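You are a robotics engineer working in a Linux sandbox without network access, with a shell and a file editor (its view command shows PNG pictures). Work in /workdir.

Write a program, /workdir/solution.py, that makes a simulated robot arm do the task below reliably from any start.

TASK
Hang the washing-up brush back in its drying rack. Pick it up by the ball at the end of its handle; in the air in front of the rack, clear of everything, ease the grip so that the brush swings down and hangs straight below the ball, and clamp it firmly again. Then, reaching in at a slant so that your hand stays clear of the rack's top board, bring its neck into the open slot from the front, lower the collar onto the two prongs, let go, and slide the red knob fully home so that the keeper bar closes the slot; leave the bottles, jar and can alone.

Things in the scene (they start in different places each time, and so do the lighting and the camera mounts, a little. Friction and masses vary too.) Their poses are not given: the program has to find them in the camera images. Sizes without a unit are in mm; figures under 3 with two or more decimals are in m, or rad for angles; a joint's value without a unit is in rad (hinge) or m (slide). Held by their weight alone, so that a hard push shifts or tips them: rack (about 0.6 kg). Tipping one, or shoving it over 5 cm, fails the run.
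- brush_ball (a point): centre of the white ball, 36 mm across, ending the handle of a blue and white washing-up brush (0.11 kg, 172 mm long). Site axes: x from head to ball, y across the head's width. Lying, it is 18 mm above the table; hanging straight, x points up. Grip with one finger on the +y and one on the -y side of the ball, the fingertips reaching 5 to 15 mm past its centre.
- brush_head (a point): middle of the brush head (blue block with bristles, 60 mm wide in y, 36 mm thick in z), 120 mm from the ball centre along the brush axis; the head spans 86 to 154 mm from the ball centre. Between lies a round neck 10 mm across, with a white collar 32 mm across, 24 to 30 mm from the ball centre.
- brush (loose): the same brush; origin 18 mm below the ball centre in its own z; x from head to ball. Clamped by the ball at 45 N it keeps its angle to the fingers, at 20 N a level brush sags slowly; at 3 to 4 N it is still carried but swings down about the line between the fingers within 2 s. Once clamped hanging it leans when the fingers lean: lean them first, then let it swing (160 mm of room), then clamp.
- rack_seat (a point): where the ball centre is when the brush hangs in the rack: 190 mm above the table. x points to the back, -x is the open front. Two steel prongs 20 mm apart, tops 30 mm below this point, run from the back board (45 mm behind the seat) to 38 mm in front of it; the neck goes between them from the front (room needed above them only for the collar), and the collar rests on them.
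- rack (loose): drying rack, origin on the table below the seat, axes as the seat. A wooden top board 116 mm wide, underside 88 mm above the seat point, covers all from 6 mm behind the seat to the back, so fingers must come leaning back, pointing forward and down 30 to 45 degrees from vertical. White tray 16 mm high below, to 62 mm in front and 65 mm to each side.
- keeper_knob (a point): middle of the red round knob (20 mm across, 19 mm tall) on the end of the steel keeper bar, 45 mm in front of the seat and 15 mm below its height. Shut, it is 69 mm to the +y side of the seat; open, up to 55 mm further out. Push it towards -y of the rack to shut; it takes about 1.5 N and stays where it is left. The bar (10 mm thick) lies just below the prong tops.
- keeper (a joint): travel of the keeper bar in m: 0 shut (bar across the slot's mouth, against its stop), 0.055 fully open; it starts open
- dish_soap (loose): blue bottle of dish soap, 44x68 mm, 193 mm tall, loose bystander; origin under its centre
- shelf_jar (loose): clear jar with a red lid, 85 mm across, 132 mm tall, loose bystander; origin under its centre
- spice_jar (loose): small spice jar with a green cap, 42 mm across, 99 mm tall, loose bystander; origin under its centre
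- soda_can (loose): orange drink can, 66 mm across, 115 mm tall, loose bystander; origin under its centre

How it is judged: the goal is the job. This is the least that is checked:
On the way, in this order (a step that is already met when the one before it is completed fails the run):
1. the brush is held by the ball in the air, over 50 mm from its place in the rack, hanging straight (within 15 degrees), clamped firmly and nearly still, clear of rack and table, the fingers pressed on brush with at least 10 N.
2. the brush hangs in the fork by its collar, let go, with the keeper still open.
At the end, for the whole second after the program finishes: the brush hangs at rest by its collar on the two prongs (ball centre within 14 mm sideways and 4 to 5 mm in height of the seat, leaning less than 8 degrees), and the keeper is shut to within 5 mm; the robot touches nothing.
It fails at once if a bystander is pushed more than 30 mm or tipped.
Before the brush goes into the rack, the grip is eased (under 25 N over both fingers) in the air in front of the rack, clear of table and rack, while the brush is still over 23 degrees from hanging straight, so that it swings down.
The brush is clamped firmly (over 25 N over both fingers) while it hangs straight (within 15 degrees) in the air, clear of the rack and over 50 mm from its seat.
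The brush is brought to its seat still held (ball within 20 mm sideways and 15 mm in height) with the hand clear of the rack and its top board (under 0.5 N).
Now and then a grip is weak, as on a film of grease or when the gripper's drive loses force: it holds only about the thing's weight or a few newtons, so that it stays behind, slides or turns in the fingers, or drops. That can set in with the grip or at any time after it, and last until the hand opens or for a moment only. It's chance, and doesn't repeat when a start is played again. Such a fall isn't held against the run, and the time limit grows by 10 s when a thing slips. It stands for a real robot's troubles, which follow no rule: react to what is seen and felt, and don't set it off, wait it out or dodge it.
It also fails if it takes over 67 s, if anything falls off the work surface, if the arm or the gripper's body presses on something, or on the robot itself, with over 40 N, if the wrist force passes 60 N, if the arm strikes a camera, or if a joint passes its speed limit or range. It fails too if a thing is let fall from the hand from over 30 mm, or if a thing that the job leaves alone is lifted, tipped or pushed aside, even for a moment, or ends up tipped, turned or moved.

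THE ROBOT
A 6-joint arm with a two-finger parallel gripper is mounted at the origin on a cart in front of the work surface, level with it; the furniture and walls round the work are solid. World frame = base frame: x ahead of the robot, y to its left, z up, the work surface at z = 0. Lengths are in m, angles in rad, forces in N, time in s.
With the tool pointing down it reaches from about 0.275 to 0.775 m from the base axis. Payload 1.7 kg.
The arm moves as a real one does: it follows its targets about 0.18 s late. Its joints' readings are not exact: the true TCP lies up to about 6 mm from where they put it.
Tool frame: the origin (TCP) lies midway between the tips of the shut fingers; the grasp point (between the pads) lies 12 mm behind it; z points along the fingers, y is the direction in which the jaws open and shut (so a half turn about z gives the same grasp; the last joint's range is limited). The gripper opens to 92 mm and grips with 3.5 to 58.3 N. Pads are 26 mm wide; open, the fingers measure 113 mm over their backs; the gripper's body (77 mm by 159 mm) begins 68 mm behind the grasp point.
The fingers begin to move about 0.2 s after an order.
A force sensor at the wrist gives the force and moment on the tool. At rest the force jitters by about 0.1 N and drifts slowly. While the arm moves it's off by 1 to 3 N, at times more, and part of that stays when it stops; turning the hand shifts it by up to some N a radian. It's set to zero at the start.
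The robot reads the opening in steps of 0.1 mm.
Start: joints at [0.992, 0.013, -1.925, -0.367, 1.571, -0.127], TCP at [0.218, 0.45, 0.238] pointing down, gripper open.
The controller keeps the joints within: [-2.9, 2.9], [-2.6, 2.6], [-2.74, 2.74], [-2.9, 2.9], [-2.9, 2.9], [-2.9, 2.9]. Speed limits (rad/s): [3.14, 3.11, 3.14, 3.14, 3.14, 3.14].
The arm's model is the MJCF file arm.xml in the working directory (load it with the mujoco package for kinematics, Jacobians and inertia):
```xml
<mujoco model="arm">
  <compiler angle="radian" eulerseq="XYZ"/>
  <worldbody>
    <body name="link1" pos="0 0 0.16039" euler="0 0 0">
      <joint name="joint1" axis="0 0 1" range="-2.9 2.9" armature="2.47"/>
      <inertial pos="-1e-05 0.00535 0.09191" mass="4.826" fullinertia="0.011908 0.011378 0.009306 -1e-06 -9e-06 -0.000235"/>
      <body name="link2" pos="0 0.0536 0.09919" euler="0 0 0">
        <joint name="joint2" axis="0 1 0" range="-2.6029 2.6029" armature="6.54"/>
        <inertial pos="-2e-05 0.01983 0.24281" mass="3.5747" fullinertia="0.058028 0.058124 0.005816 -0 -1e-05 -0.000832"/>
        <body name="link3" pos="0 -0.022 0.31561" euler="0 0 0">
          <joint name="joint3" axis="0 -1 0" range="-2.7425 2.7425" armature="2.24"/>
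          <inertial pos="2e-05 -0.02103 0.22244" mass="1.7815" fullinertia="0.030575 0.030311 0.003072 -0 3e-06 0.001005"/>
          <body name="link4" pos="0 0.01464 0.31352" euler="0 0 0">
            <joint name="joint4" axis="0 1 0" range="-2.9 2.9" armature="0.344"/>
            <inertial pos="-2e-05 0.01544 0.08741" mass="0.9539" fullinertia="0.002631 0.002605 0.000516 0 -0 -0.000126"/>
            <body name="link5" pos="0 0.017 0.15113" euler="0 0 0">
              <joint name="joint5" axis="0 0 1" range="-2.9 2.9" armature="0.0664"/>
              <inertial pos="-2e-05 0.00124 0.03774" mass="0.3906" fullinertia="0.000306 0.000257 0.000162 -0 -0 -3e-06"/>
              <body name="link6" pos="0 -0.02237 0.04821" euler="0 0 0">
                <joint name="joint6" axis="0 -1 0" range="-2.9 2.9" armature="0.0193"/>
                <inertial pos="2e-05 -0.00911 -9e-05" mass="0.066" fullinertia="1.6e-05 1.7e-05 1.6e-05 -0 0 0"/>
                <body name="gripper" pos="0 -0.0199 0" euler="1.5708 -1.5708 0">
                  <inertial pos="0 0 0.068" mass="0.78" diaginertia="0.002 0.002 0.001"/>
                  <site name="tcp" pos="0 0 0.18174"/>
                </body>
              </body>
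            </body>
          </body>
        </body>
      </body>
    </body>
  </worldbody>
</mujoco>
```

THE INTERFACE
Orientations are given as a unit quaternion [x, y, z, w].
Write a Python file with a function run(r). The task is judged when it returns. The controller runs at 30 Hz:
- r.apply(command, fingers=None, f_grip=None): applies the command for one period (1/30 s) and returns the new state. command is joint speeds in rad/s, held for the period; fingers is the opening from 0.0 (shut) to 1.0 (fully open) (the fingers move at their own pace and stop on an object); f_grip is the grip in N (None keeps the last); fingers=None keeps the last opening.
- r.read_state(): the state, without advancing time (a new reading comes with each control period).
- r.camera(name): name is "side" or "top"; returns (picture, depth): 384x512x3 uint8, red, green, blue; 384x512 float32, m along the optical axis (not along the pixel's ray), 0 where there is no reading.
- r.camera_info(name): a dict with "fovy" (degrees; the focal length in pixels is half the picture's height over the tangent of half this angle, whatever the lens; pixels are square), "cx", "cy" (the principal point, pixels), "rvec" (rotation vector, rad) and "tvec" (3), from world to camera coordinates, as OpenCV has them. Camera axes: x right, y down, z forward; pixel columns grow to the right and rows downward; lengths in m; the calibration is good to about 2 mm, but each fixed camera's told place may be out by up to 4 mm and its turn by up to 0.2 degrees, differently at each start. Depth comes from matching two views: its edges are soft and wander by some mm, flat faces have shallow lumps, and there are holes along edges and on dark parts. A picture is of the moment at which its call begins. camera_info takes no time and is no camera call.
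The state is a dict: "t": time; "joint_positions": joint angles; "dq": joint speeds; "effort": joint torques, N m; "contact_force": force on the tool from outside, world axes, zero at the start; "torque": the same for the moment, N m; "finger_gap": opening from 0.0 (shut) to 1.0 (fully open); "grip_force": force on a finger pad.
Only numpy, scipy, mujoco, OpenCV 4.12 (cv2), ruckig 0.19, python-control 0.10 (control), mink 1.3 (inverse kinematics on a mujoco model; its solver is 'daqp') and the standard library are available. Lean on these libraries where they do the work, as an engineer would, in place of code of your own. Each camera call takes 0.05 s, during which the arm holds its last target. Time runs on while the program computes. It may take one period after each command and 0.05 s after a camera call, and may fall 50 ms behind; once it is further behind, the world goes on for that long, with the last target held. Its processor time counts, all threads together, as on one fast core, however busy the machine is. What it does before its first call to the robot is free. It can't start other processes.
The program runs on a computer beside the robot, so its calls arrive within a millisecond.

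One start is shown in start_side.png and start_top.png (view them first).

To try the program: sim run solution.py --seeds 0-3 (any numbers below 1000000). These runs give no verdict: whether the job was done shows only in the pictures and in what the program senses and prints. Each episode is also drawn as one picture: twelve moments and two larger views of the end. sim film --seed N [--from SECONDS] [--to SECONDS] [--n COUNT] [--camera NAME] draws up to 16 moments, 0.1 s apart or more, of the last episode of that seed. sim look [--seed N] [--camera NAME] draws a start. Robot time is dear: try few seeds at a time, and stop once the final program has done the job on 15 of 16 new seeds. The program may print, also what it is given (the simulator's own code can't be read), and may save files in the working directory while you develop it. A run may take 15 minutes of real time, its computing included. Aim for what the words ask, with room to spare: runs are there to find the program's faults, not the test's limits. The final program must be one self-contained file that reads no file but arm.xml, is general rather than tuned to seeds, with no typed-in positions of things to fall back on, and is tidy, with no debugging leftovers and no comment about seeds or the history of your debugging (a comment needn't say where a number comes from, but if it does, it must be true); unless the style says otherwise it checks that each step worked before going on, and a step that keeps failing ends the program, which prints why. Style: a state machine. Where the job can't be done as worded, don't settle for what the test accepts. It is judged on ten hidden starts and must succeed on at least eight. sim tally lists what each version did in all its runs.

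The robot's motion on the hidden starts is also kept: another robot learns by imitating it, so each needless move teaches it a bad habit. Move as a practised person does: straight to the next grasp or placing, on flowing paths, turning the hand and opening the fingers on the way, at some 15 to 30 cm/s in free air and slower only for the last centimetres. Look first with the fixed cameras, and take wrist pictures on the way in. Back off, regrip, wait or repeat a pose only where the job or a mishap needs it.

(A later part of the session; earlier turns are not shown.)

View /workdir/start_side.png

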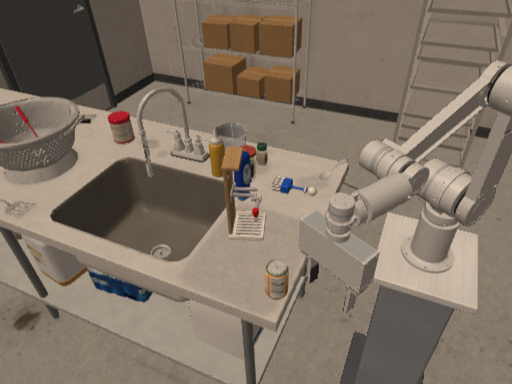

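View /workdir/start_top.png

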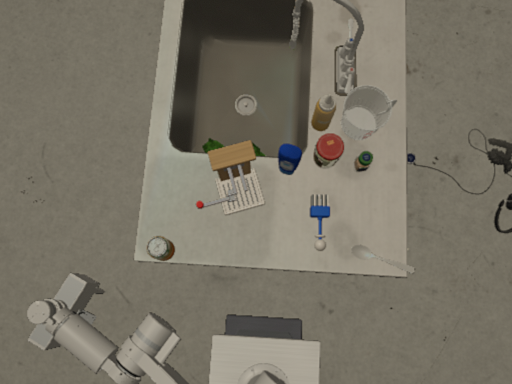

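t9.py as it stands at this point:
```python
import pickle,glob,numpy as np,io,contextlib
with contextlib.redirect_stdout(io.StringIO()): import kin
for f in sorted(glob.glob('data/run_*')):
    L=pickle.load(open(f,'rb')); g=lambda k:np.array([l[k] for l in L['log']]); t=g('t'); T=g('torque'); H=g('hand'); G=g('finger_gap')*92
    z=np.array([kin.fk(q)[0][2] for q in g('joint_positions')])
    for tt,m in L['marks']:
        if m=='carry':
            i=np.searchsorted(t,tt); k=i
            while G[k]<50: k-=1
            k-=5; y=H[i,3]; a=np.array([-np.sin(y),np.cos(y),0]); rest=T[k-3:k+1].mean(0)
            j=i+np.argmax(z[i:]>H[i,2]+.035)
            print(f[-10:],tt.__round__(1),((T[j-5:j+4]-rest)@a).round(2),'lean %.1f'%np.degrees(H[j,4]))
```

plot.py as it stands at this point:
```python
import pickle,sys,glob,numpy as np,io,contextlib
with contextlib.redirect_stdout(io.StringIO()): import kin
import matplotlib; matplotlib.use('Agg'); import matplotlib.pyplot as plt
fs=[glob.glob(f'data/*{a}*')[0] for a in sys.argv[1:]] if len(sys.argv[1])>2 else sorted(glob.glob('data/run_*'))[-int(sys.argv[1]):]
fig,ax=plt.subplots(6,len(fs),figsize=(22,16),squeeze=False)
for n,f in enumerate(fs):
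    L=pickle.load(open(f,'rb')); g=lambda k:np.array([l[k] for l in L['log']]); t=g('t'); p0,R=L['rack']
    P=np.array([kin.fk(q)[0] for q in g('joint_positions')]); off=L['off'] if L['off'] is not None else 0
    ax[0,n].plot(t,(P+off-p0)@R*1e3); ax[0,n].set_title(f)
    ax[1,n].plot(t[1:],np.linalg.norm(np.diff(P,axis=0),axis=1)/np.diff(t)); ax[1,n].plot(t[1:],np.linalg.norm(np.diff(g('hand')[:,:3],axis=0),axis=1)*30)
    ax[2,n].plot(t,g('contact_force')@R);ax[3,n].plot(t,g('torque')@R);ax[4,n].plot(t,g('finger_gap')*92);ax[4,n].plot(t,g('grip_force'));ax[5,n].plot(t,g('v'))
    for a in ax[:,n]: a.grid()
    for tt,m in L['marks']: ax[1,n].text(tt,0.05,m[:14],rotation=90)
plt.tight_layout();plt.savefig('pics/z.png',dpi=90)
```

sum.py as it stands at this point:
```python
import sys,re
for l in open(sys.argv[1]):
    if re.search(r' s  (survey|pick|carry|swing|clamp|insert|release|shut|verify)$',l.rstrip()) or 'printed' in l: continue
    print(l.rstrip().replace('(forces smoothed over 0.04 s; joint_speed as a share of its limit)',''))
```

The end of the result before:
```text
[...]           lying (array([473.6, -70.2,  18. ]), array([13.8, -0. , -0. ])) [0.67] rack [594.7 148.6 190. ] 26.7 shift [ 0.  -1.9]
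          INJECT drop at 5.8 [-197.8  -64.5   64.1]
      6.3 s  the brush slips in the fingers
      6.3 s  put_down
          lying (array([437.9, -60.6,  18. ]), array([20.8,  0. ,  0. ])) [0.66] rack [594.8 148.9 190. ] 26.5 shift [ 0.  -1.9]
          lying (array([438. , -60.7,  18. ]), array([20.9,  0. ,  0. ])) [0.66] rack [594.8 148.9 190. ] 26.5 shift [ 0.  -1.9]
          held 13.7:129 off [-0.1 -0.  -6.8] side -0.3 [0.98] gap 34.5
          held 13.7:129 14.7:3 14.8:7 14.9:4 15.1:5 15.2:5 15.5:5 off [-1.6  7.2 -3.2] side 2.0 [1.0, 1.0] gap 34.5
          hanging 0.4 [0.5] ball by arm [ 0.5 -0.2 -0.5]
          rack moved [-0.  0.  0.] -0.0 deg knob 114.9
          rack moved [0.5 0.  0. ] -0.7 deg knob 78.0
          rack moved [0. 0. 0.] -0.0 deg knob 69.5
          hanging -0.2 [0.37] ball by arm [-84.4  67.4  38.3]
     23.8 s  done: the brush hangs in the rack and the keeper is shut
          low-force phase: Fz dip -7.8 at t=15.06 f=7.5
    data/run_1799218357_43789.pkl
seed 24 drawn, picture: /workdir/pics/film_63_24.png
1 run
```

```bash
cd /workdir; python t9.py | tail -8; python plot.py _22366; python - <<'E'
import cv2,numpy as np
a=cv2.imread('pics/film_60_21.png'); b=cv2.imread('pics/film_61_22.png'); cv2.imwrite('pics/y.png',np.hstack([a[225:],b[:900]]))
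E
```

View /workdir/pics/y.png

View /workdir/pics/z.png

```text
9_6761.pkl 4.4 [0.1  0.09 0.11 0.11 0.12 0.13 0.14 0.16 0.17] lean 4.8
_43789.pkl 4.2 [0.11 0.1  0.12 0.12 0.13 0.13 0.15 0.12 0.18] lean 5.7
_43789.pkl 11.6 [0.1  0.09 0.12 0.12 0.11 0.14 0.15 0.15 0.16] lean 5.7
_22366.pkl 4.5 [-0.03  0.04  0.16  0.17  0.14  0.14  0.13  0.12  0.08] lean 0.5
_22366.pkl 14.6 [-0.04  0.11  0.16  0.13  0.11  0.13  0.11  0.11  0.08] lean 0.5
_22366.pkl 18.4 [0.1  0.12 0.11 0.1  0.13 0.14 0.1  0.16 0.17] lean 5.7
_-7644.pkl 4.5 [0.07 0.08 0.09 0.09 0.1  0.11 0.13 0.11 0.15] lean 4.8
_-7644.pkl 18.3 [-0.09 -0.1  -0.09 -0.11 -0.11 -0.02 -0.11 -0.11 -0.09] lean 5.7
```

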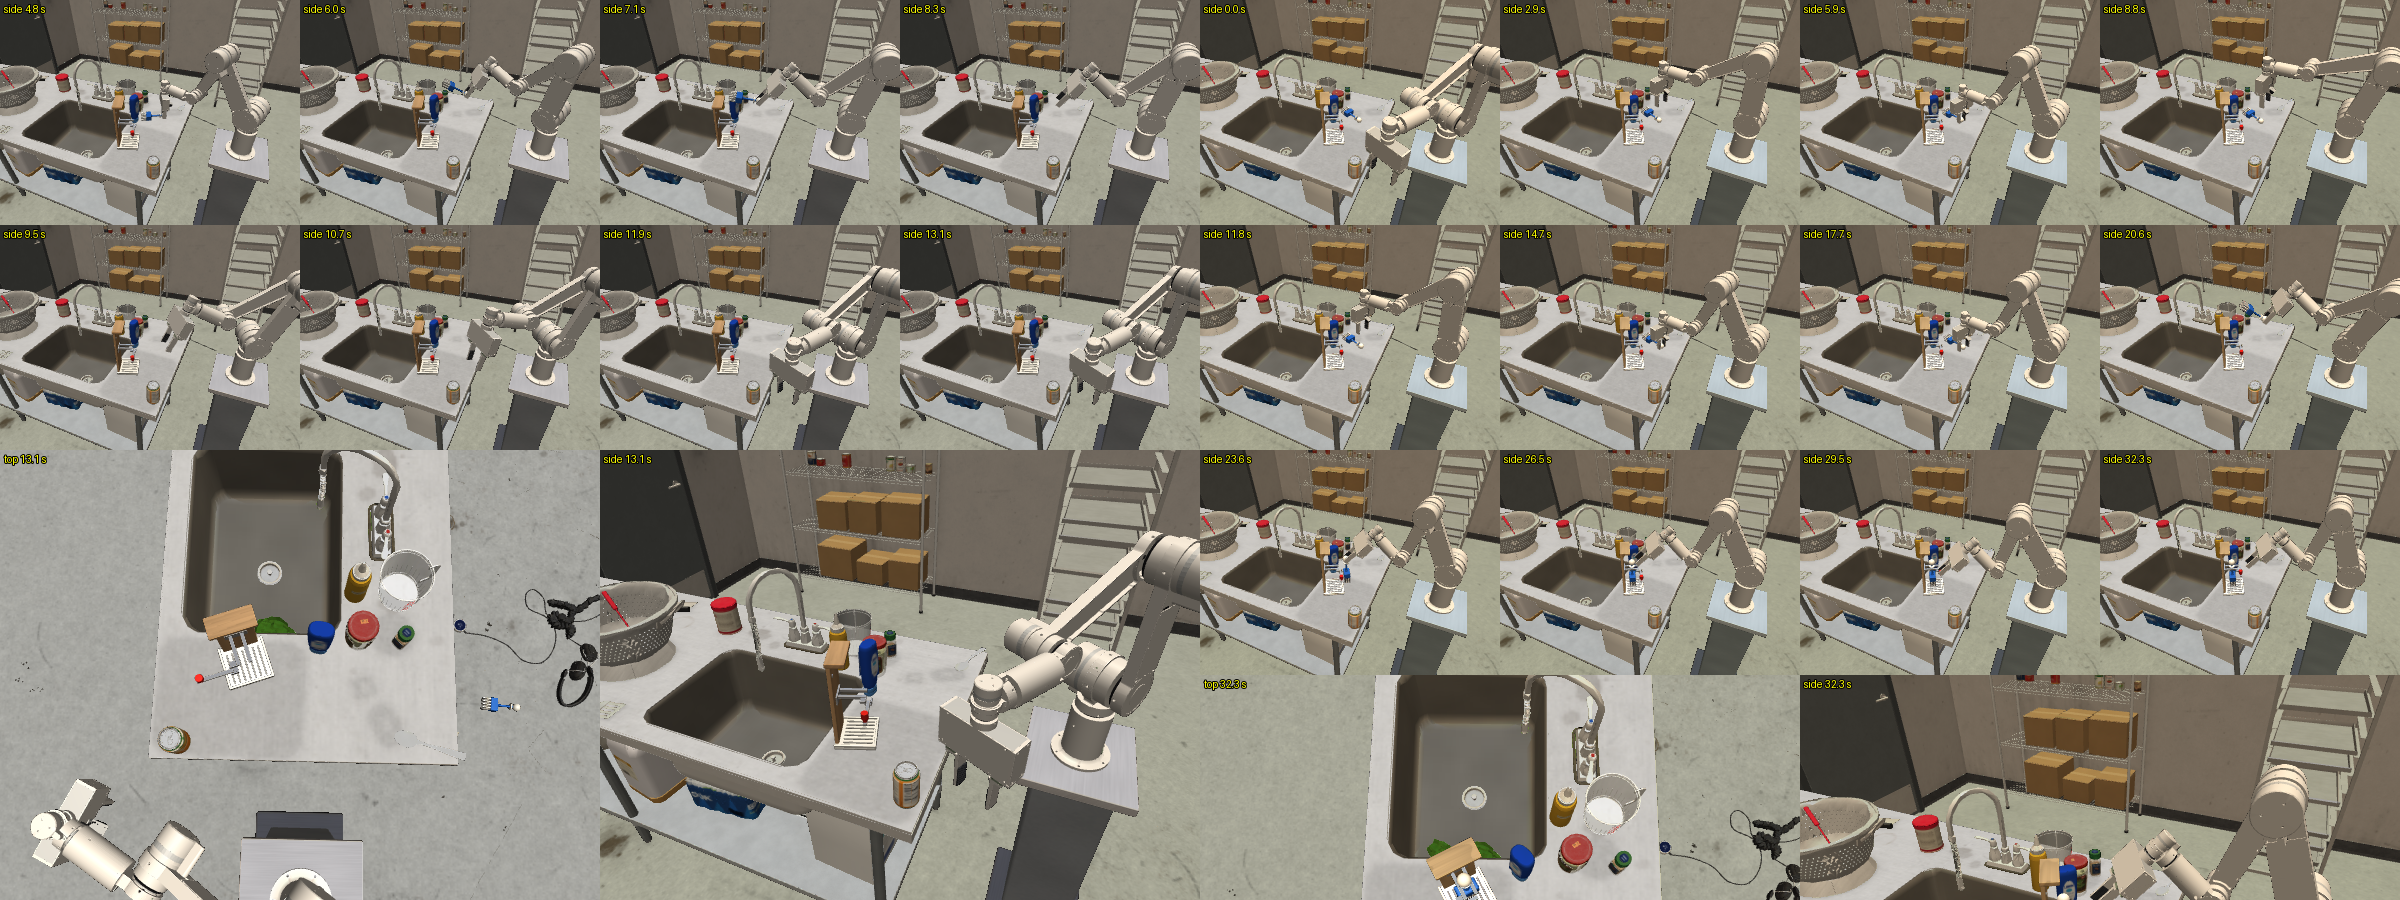

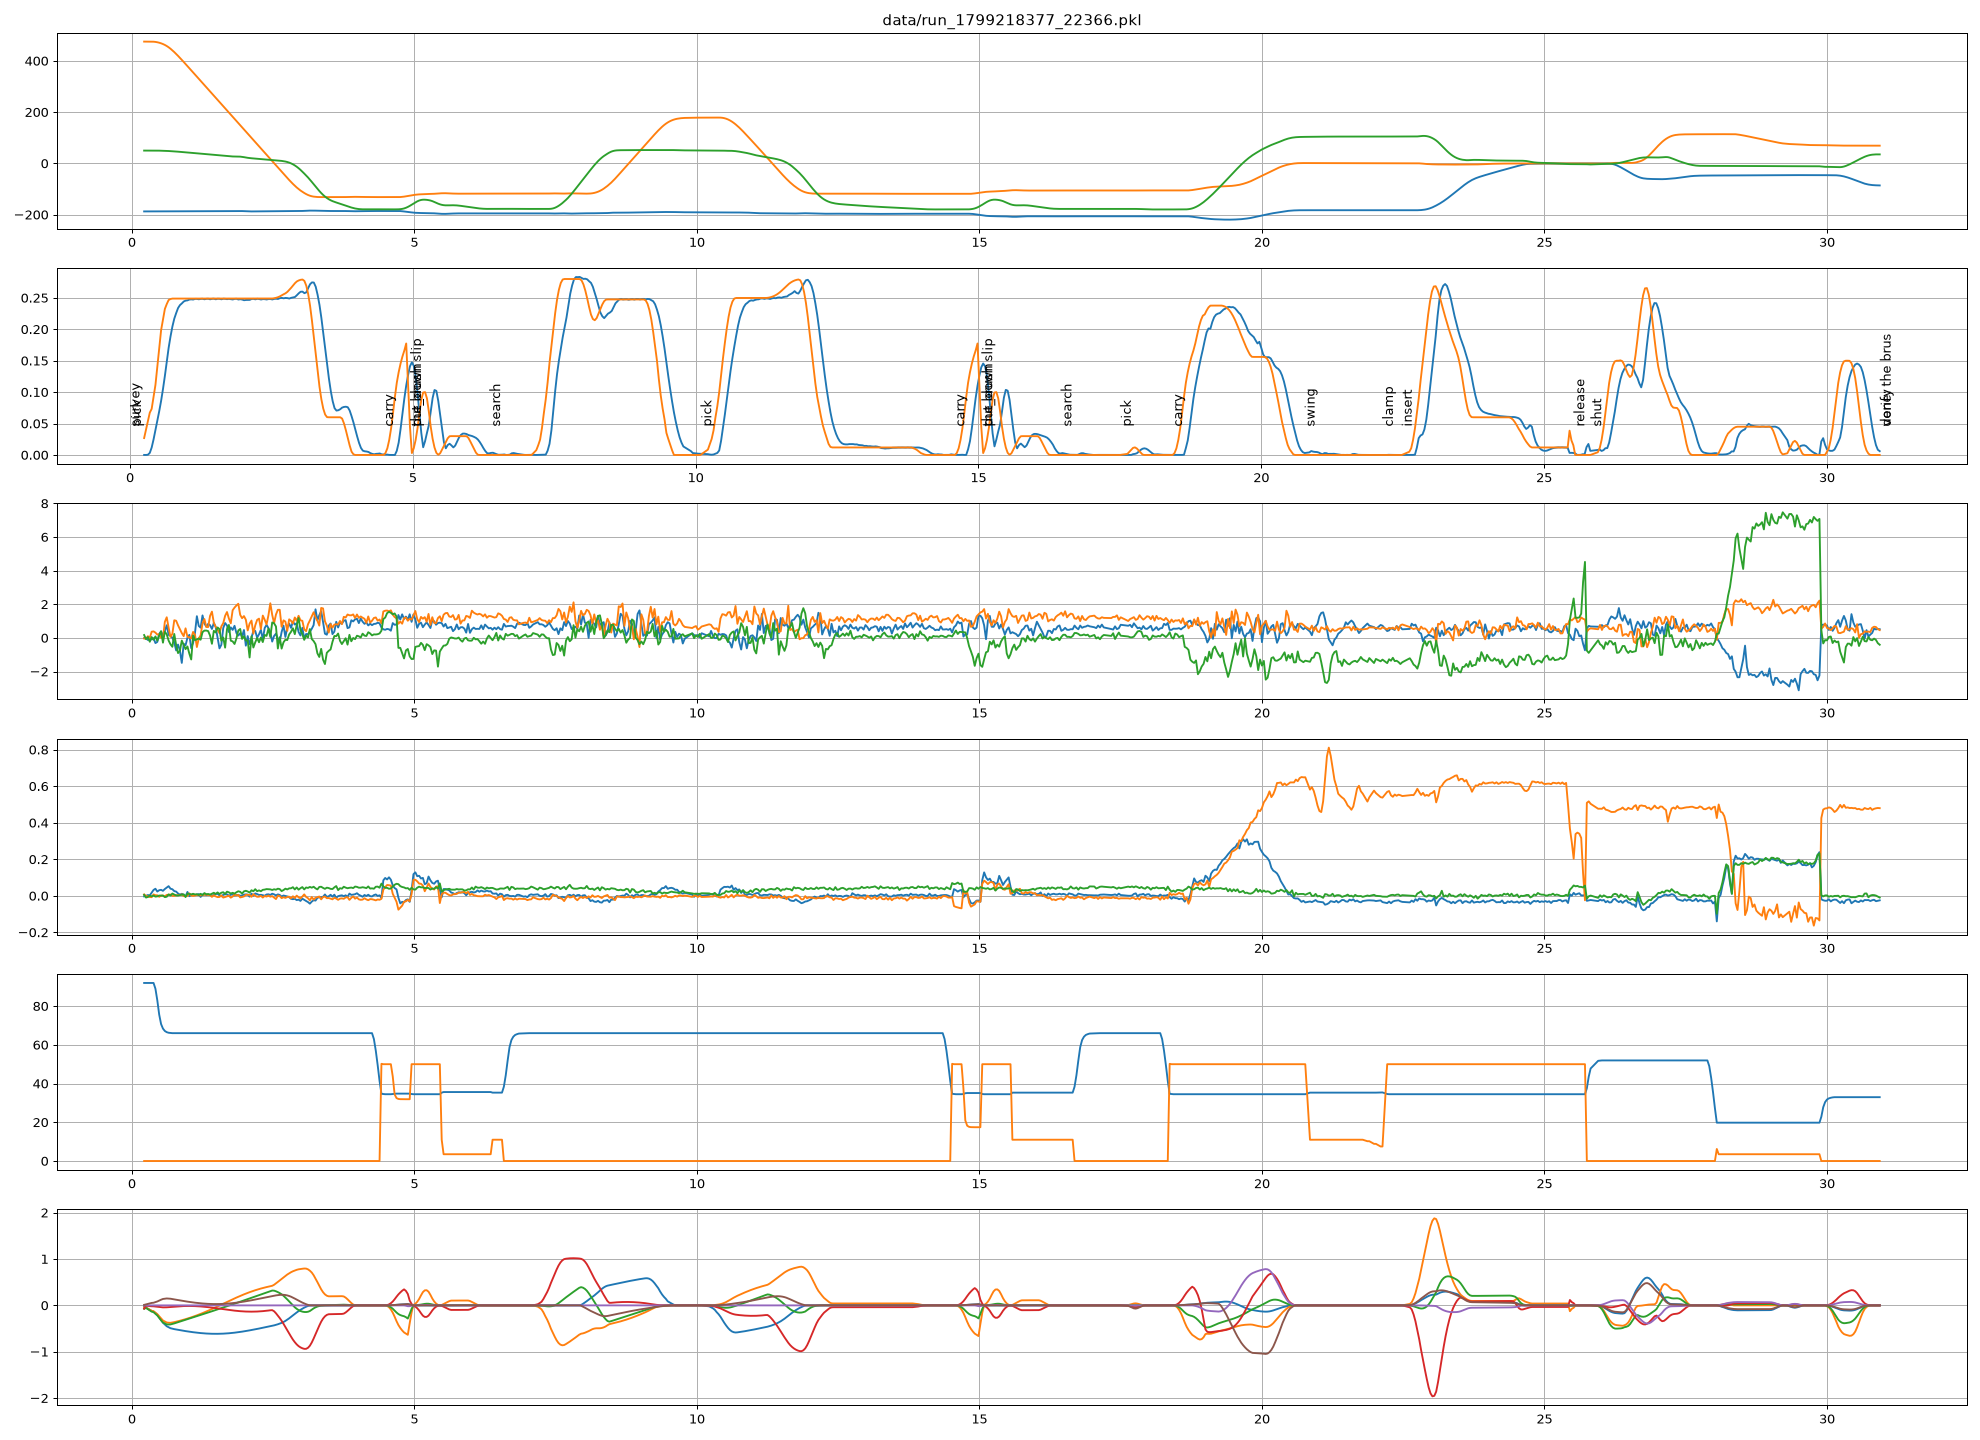

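```bash
cd /workdir; sim run solution.py --seeds 200-207 > f3.txt 2>&1; python sum.py f3.txt | grep -v drawn
```

```text
seed 200: ran (19.36 s, 0.19 s of it while the program computed)
  peaks : {'wrist_N': 8.44, 'joint_speed': 0.51}
     18.0 s  done: the brush hangs in the rack and the keeper is shut
seed 201: ran (18.5 s, 0.13 s of it while the program computed)
  peaks : {'wrist_N': 8.5, 'joint_speed': 0.42}
     17.1 s  done: the brush hangs in the rack and the keeper is shut
seed 202: ran (18.1 s, 0.1 s of it while the program computed)
  peaks : {'wrist_N': 7.66, 'joint_speed': 0.39}
     16.7 s  done: the brush hangs in the rack and the keeper is shut
seed 203: ran (17.89 s, 0.14 s of it while the program computed)
  peaks : {'wrist_N': 7.53, 'joint_speed': 0.47}
     16.5 s  done: the brush hangs in the rack and the keeper is shut
seed 204: ran (18.52 s, 0.1 s of it while the program computed)
  peaks : {'wrist_N': 7.93, 'joint_speed': 0.36}
     17.1 s  done: the brush hangs in the rack and the keeper is shut
seed 205: ran (18.25 s)
  peaks : {'wrist_N': 7.93, 'joint_speed': 0.36}
     16.9 s  done: the brush hangs in the rack and the keeper is shut
seed 206: ran (18.1 s, 0.12 s of it while the program computed)
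  peaks : {'wrist_N': 8.24, 'joint_speed': 0.39}
     16.7 s  done: the brush hangs in the rack and the keeper is shut
seed 207: ran (18.03 s, 0.13 s of it while the program computed)
  peaks : {'wrist_N': 8.59, 'joint_speed': 0.57}
     16.6 s  done: the brush hangs in the rack and the keeper is shut
8 run
```

```bash
cd /workdir; sim run solution.py --seeds 208-215 > f4.txt 2>&1; python sum.py f4.txt | grep -v drawn; sim film --seed 204 --from 4.4 --to 16.4 --n 16; python - <<'E'
import cv2,glob,numpy as np
ims=[]
for s in range(200,216):
    im=cv2.imread(sorted(glob.glob(f'pics/film_*_{s}.png'))[-1])
    a=np.hstack([im[800:990,170:400][:, :200],im[800:990,790:960]]); a=cv2.resize(a,None,fx=1.35,fy=1.35,interpolation=cv2.INTER_CUBIC); cv2.putText(a,str(s),(5,20),0,.7,(0,255,255),2); ims.append(a)
cv2.imwrite('pics/z.png',np.vstack([np.hstack(ims[i:i+4]) for i in range(0,16,4)]))
E
cp pics/part_*_204.png pics/y.png
```

View /workdir/pics/z.png

View /workdir/pics/y.png

```text
seed 208: ran (18.17 s, 0.07 s of it while the program computed)
  peaks : {'wrist_N': 8.09, 'joint_speed': 0.34}
     16.8 s  done: the brush hangs in the rack and the keeper is shut
seed 209: ran (18.09 s, 0.07 s of it while the program computed)
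  peaks : {'wrist_N': 8.53, 'joint_speed': 0.46}
     16.7 s  done: the brush hangs in the rack and the keeper is shut
seed 210: ran (18.06 s, 0.06 s of it while the program computed)
  peaks : {'wrist_N': 8.21, 'joint_speed': 0.35}
     16.7 s  done: the brush hangs in the rack and the keeper is shut
seed 211: ran (18.62 s, 0.12 s of it while the program computed)
  peaks : {'wrist_N': 8.39, 'joint_speed': 0.55}
     17.2 s  done: the brush hangs in the rack and the keeper is shut
seed 212: ran (18.97 s, 0.37 s of it while the program computed)
  peaks : {'wrist_N': 8.32, 'joint_speed': 0.51}
     17.6 s  done: the brush hangs in the rack and the keeper is shut
seed 213: ran (19.07 s)
  peaks : {'wrist_N': 8.01, 'joint_speed': 0.52}
     17.7 s  done: the brush hangs in the rack and the keeper is shut
seed 214: ran (18.17 s, 0.07 s of it while the program computed)
  peaks : {'wrist_N': 7.32, 'joint_speed': 0.57}
     16.8 s  done: the brush hangs in the rack and the keeper is shut
seed 215: ran (18.7 s)
  peaks : {'wrist_N': 7.97, 'joint_speed': 0.46}
     17.3 s  done: the brush hangs in the rack and the keeper is shut
8 run
picture: /workdir/pics/part_5_204.png
```

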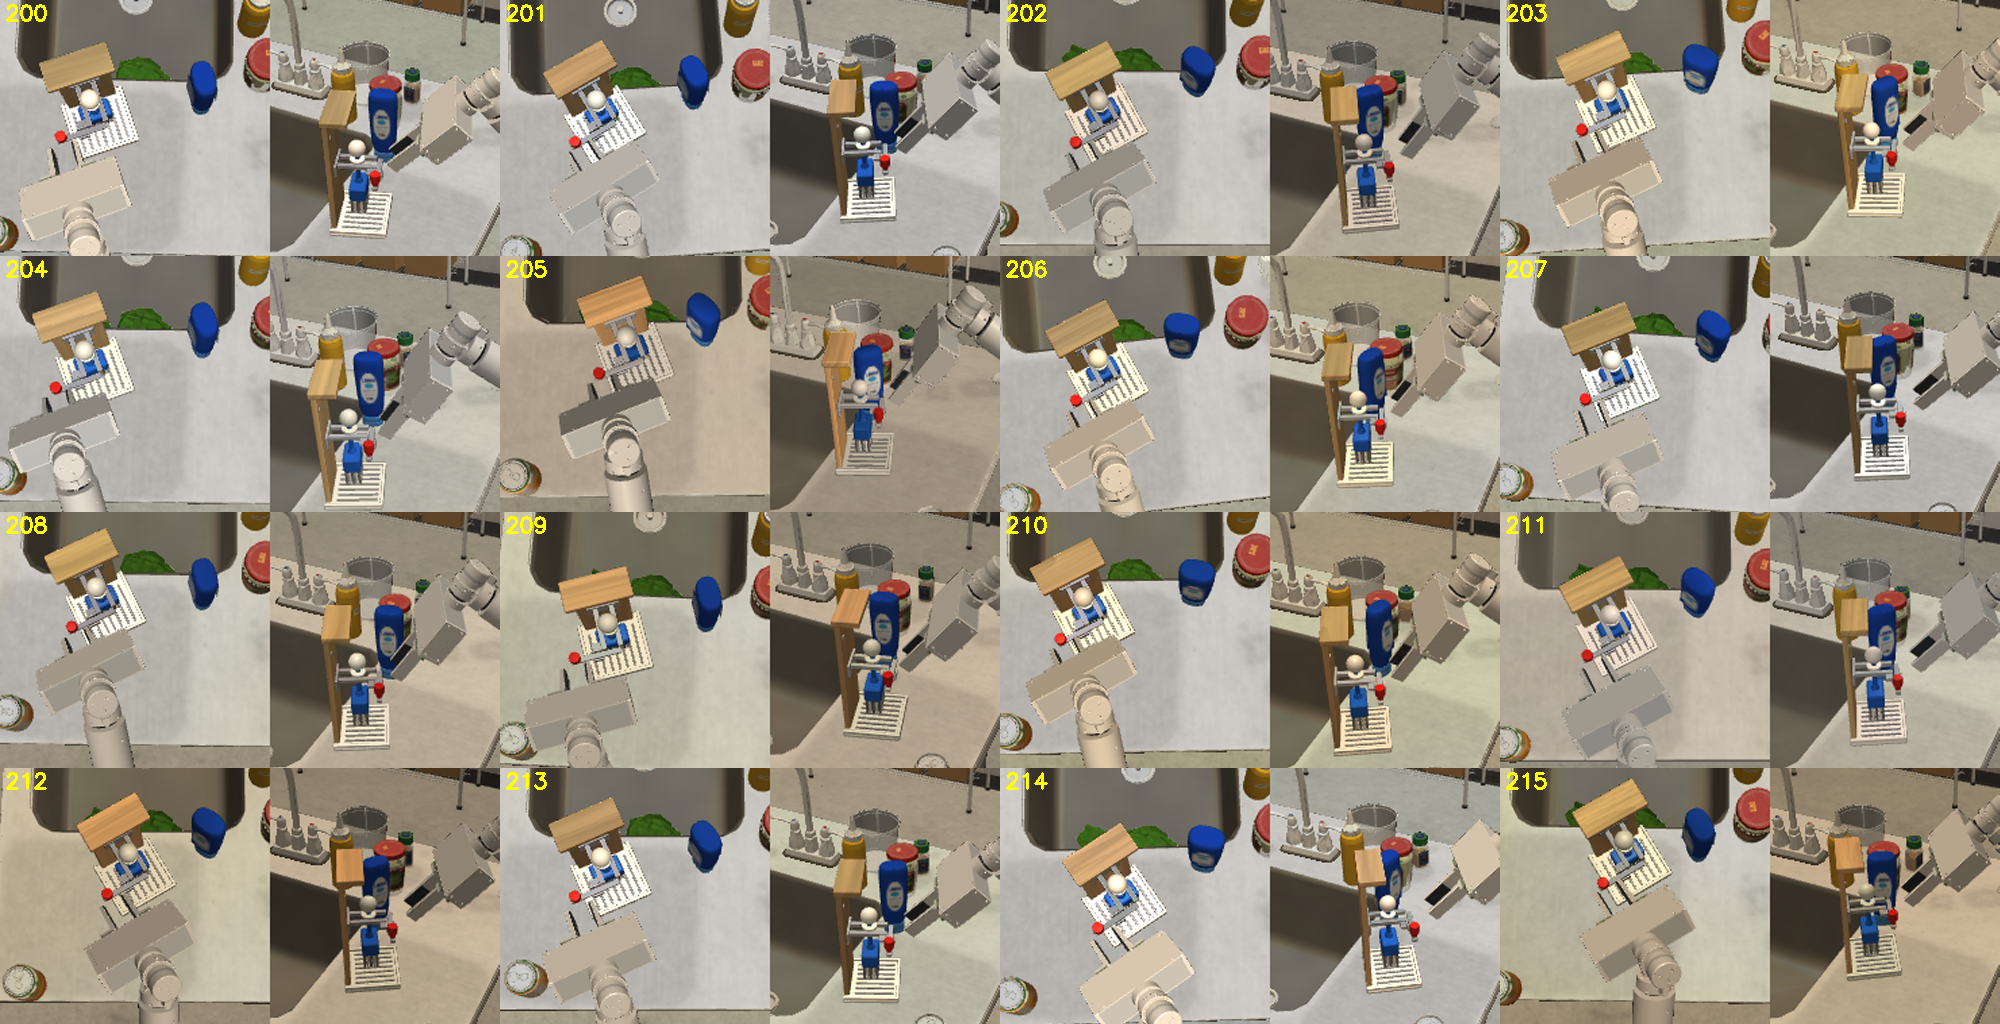

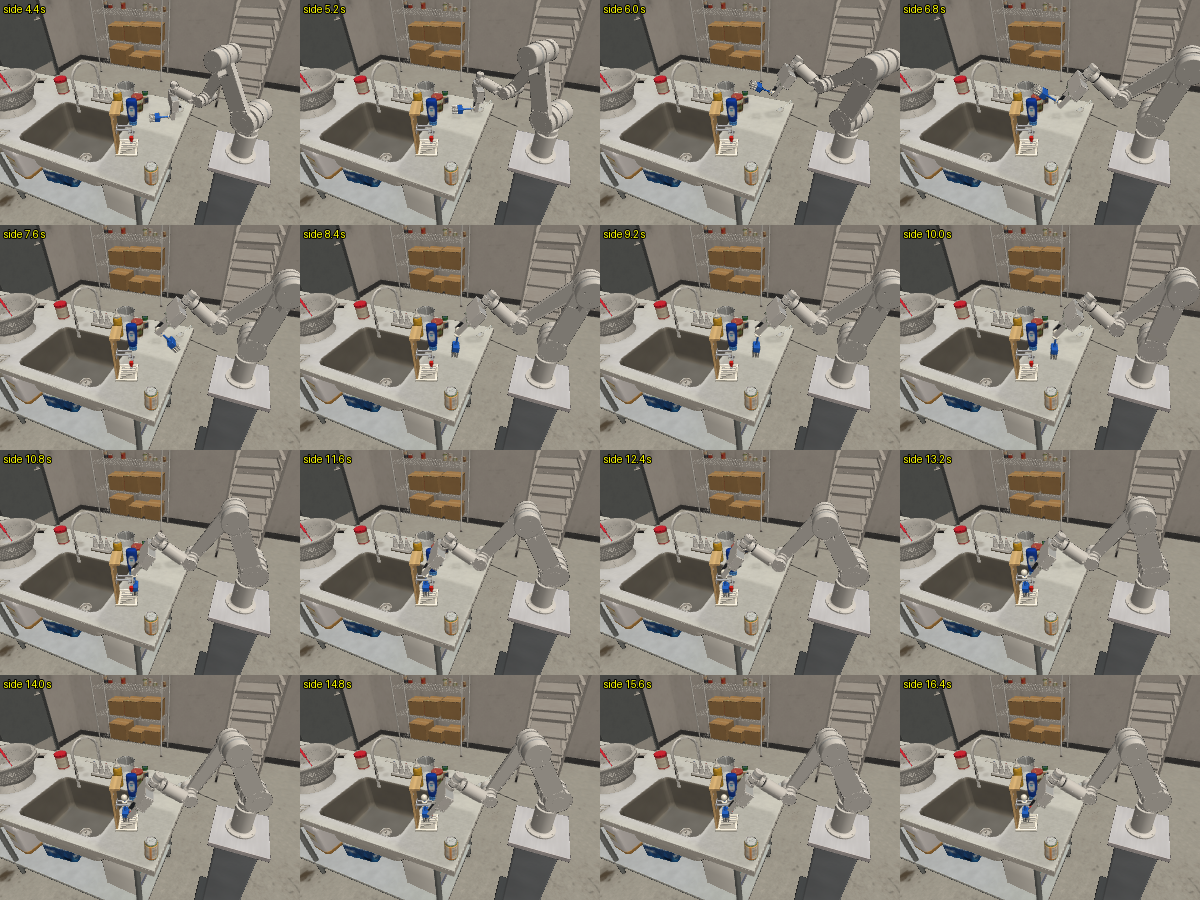

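```bash
cd /workdir && sim tally 2>&1 | tail -40; python -m py_compile solution.py && echo compiled; wc -l solution.py; grep -n -i -E "seed|debug|open\(|imwrite|np\.save|TODO" solution.py; grep -n -E "^(import|from) " solution.py
```

```text
versions 1-17: 30 runs
version 18, dev3.py: 1 runs, on seeds 19; peak wrist force 2 N, highest fall 0 mm, largest shift of a thing to be left alone 0 mm
version 19, dev2.py: 1 runs, on seeds 18; peak wrist force 7 N, highest fall 2 mm, largest shift of a thing to be left alone 0 mm
version 20, dev2.py: 2 runs, on seeds 0,17; peak wrist force 3 N, highest fall 0 mm, largest shift of a thing to be left alone 0 mm
version 21, dev3.py: 2 runs, on seeds 0,17; peak wrist force 3 N, highest fall 0 mm, largest shift of a thing to be left alone 0 mm
version 22, solution.py: 16 runs, on seeds 100-115; peak wrist force 5 N, highest fall 234 mm, largest shift of a thing to be left alone 0 mm
version 23, dev.py: 3 runs, on seeds 110,112,115; peak wrist force 24 N, highest fall 134 mm, largest shift of a thing to be left alone 0 mm
version 24, dev.py: 4 runs, on seeds 13,110,112,115; peak wrist force 8 N, highest fall 0 mm, largest shift of a thing to be left alone 0 mm
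version 25, dev1.py: 1 runs, on seeds 21; peak wrist force 2 N, highest fall 914 mm, largest shift of a thing to be left alone 0 mm
version 26, dev4.py: 1 runs, on seeds 24; peak wrist force 8 N, highest fall 187 mm, largest shift of a thing to be left alone 0 mm
version 27, dev2.py: 1 runs, on seeds 22; peak wrist force 8 N, highest fall 0 mm, largest shift of a thing to be left alone 0 mm
version 28, dev3.py: 1 runs, on seeds 23; peak wrist force 8 N, highest fall 89 mm, largest shift of a thing to be left alone 0 mm
version 29, solution.py as it stands: 16 runs, on seeds 200-215; peak wrist force 9 N, highest fall 0 mm, largest shift of a thing to be left alone 0 mm
compiled
1108 solution.py
613:    def open(self, gap):
728:        self.arm.open(gap)
834:        arm.open(gap)
960:        arm.open(NARROW_GAP)
1097:        self.arm.open(NARROW_GAP)
9:import itertools
10:from collections import Counter, deque, namedtuple
11:from functools import partial
13:import cv2
14:import mink
15:import mujoco
16:import numpy as np
17:from scipy.ndimage import uniform_filter1d
18:from scipy.spatial.transform import Rotation
```

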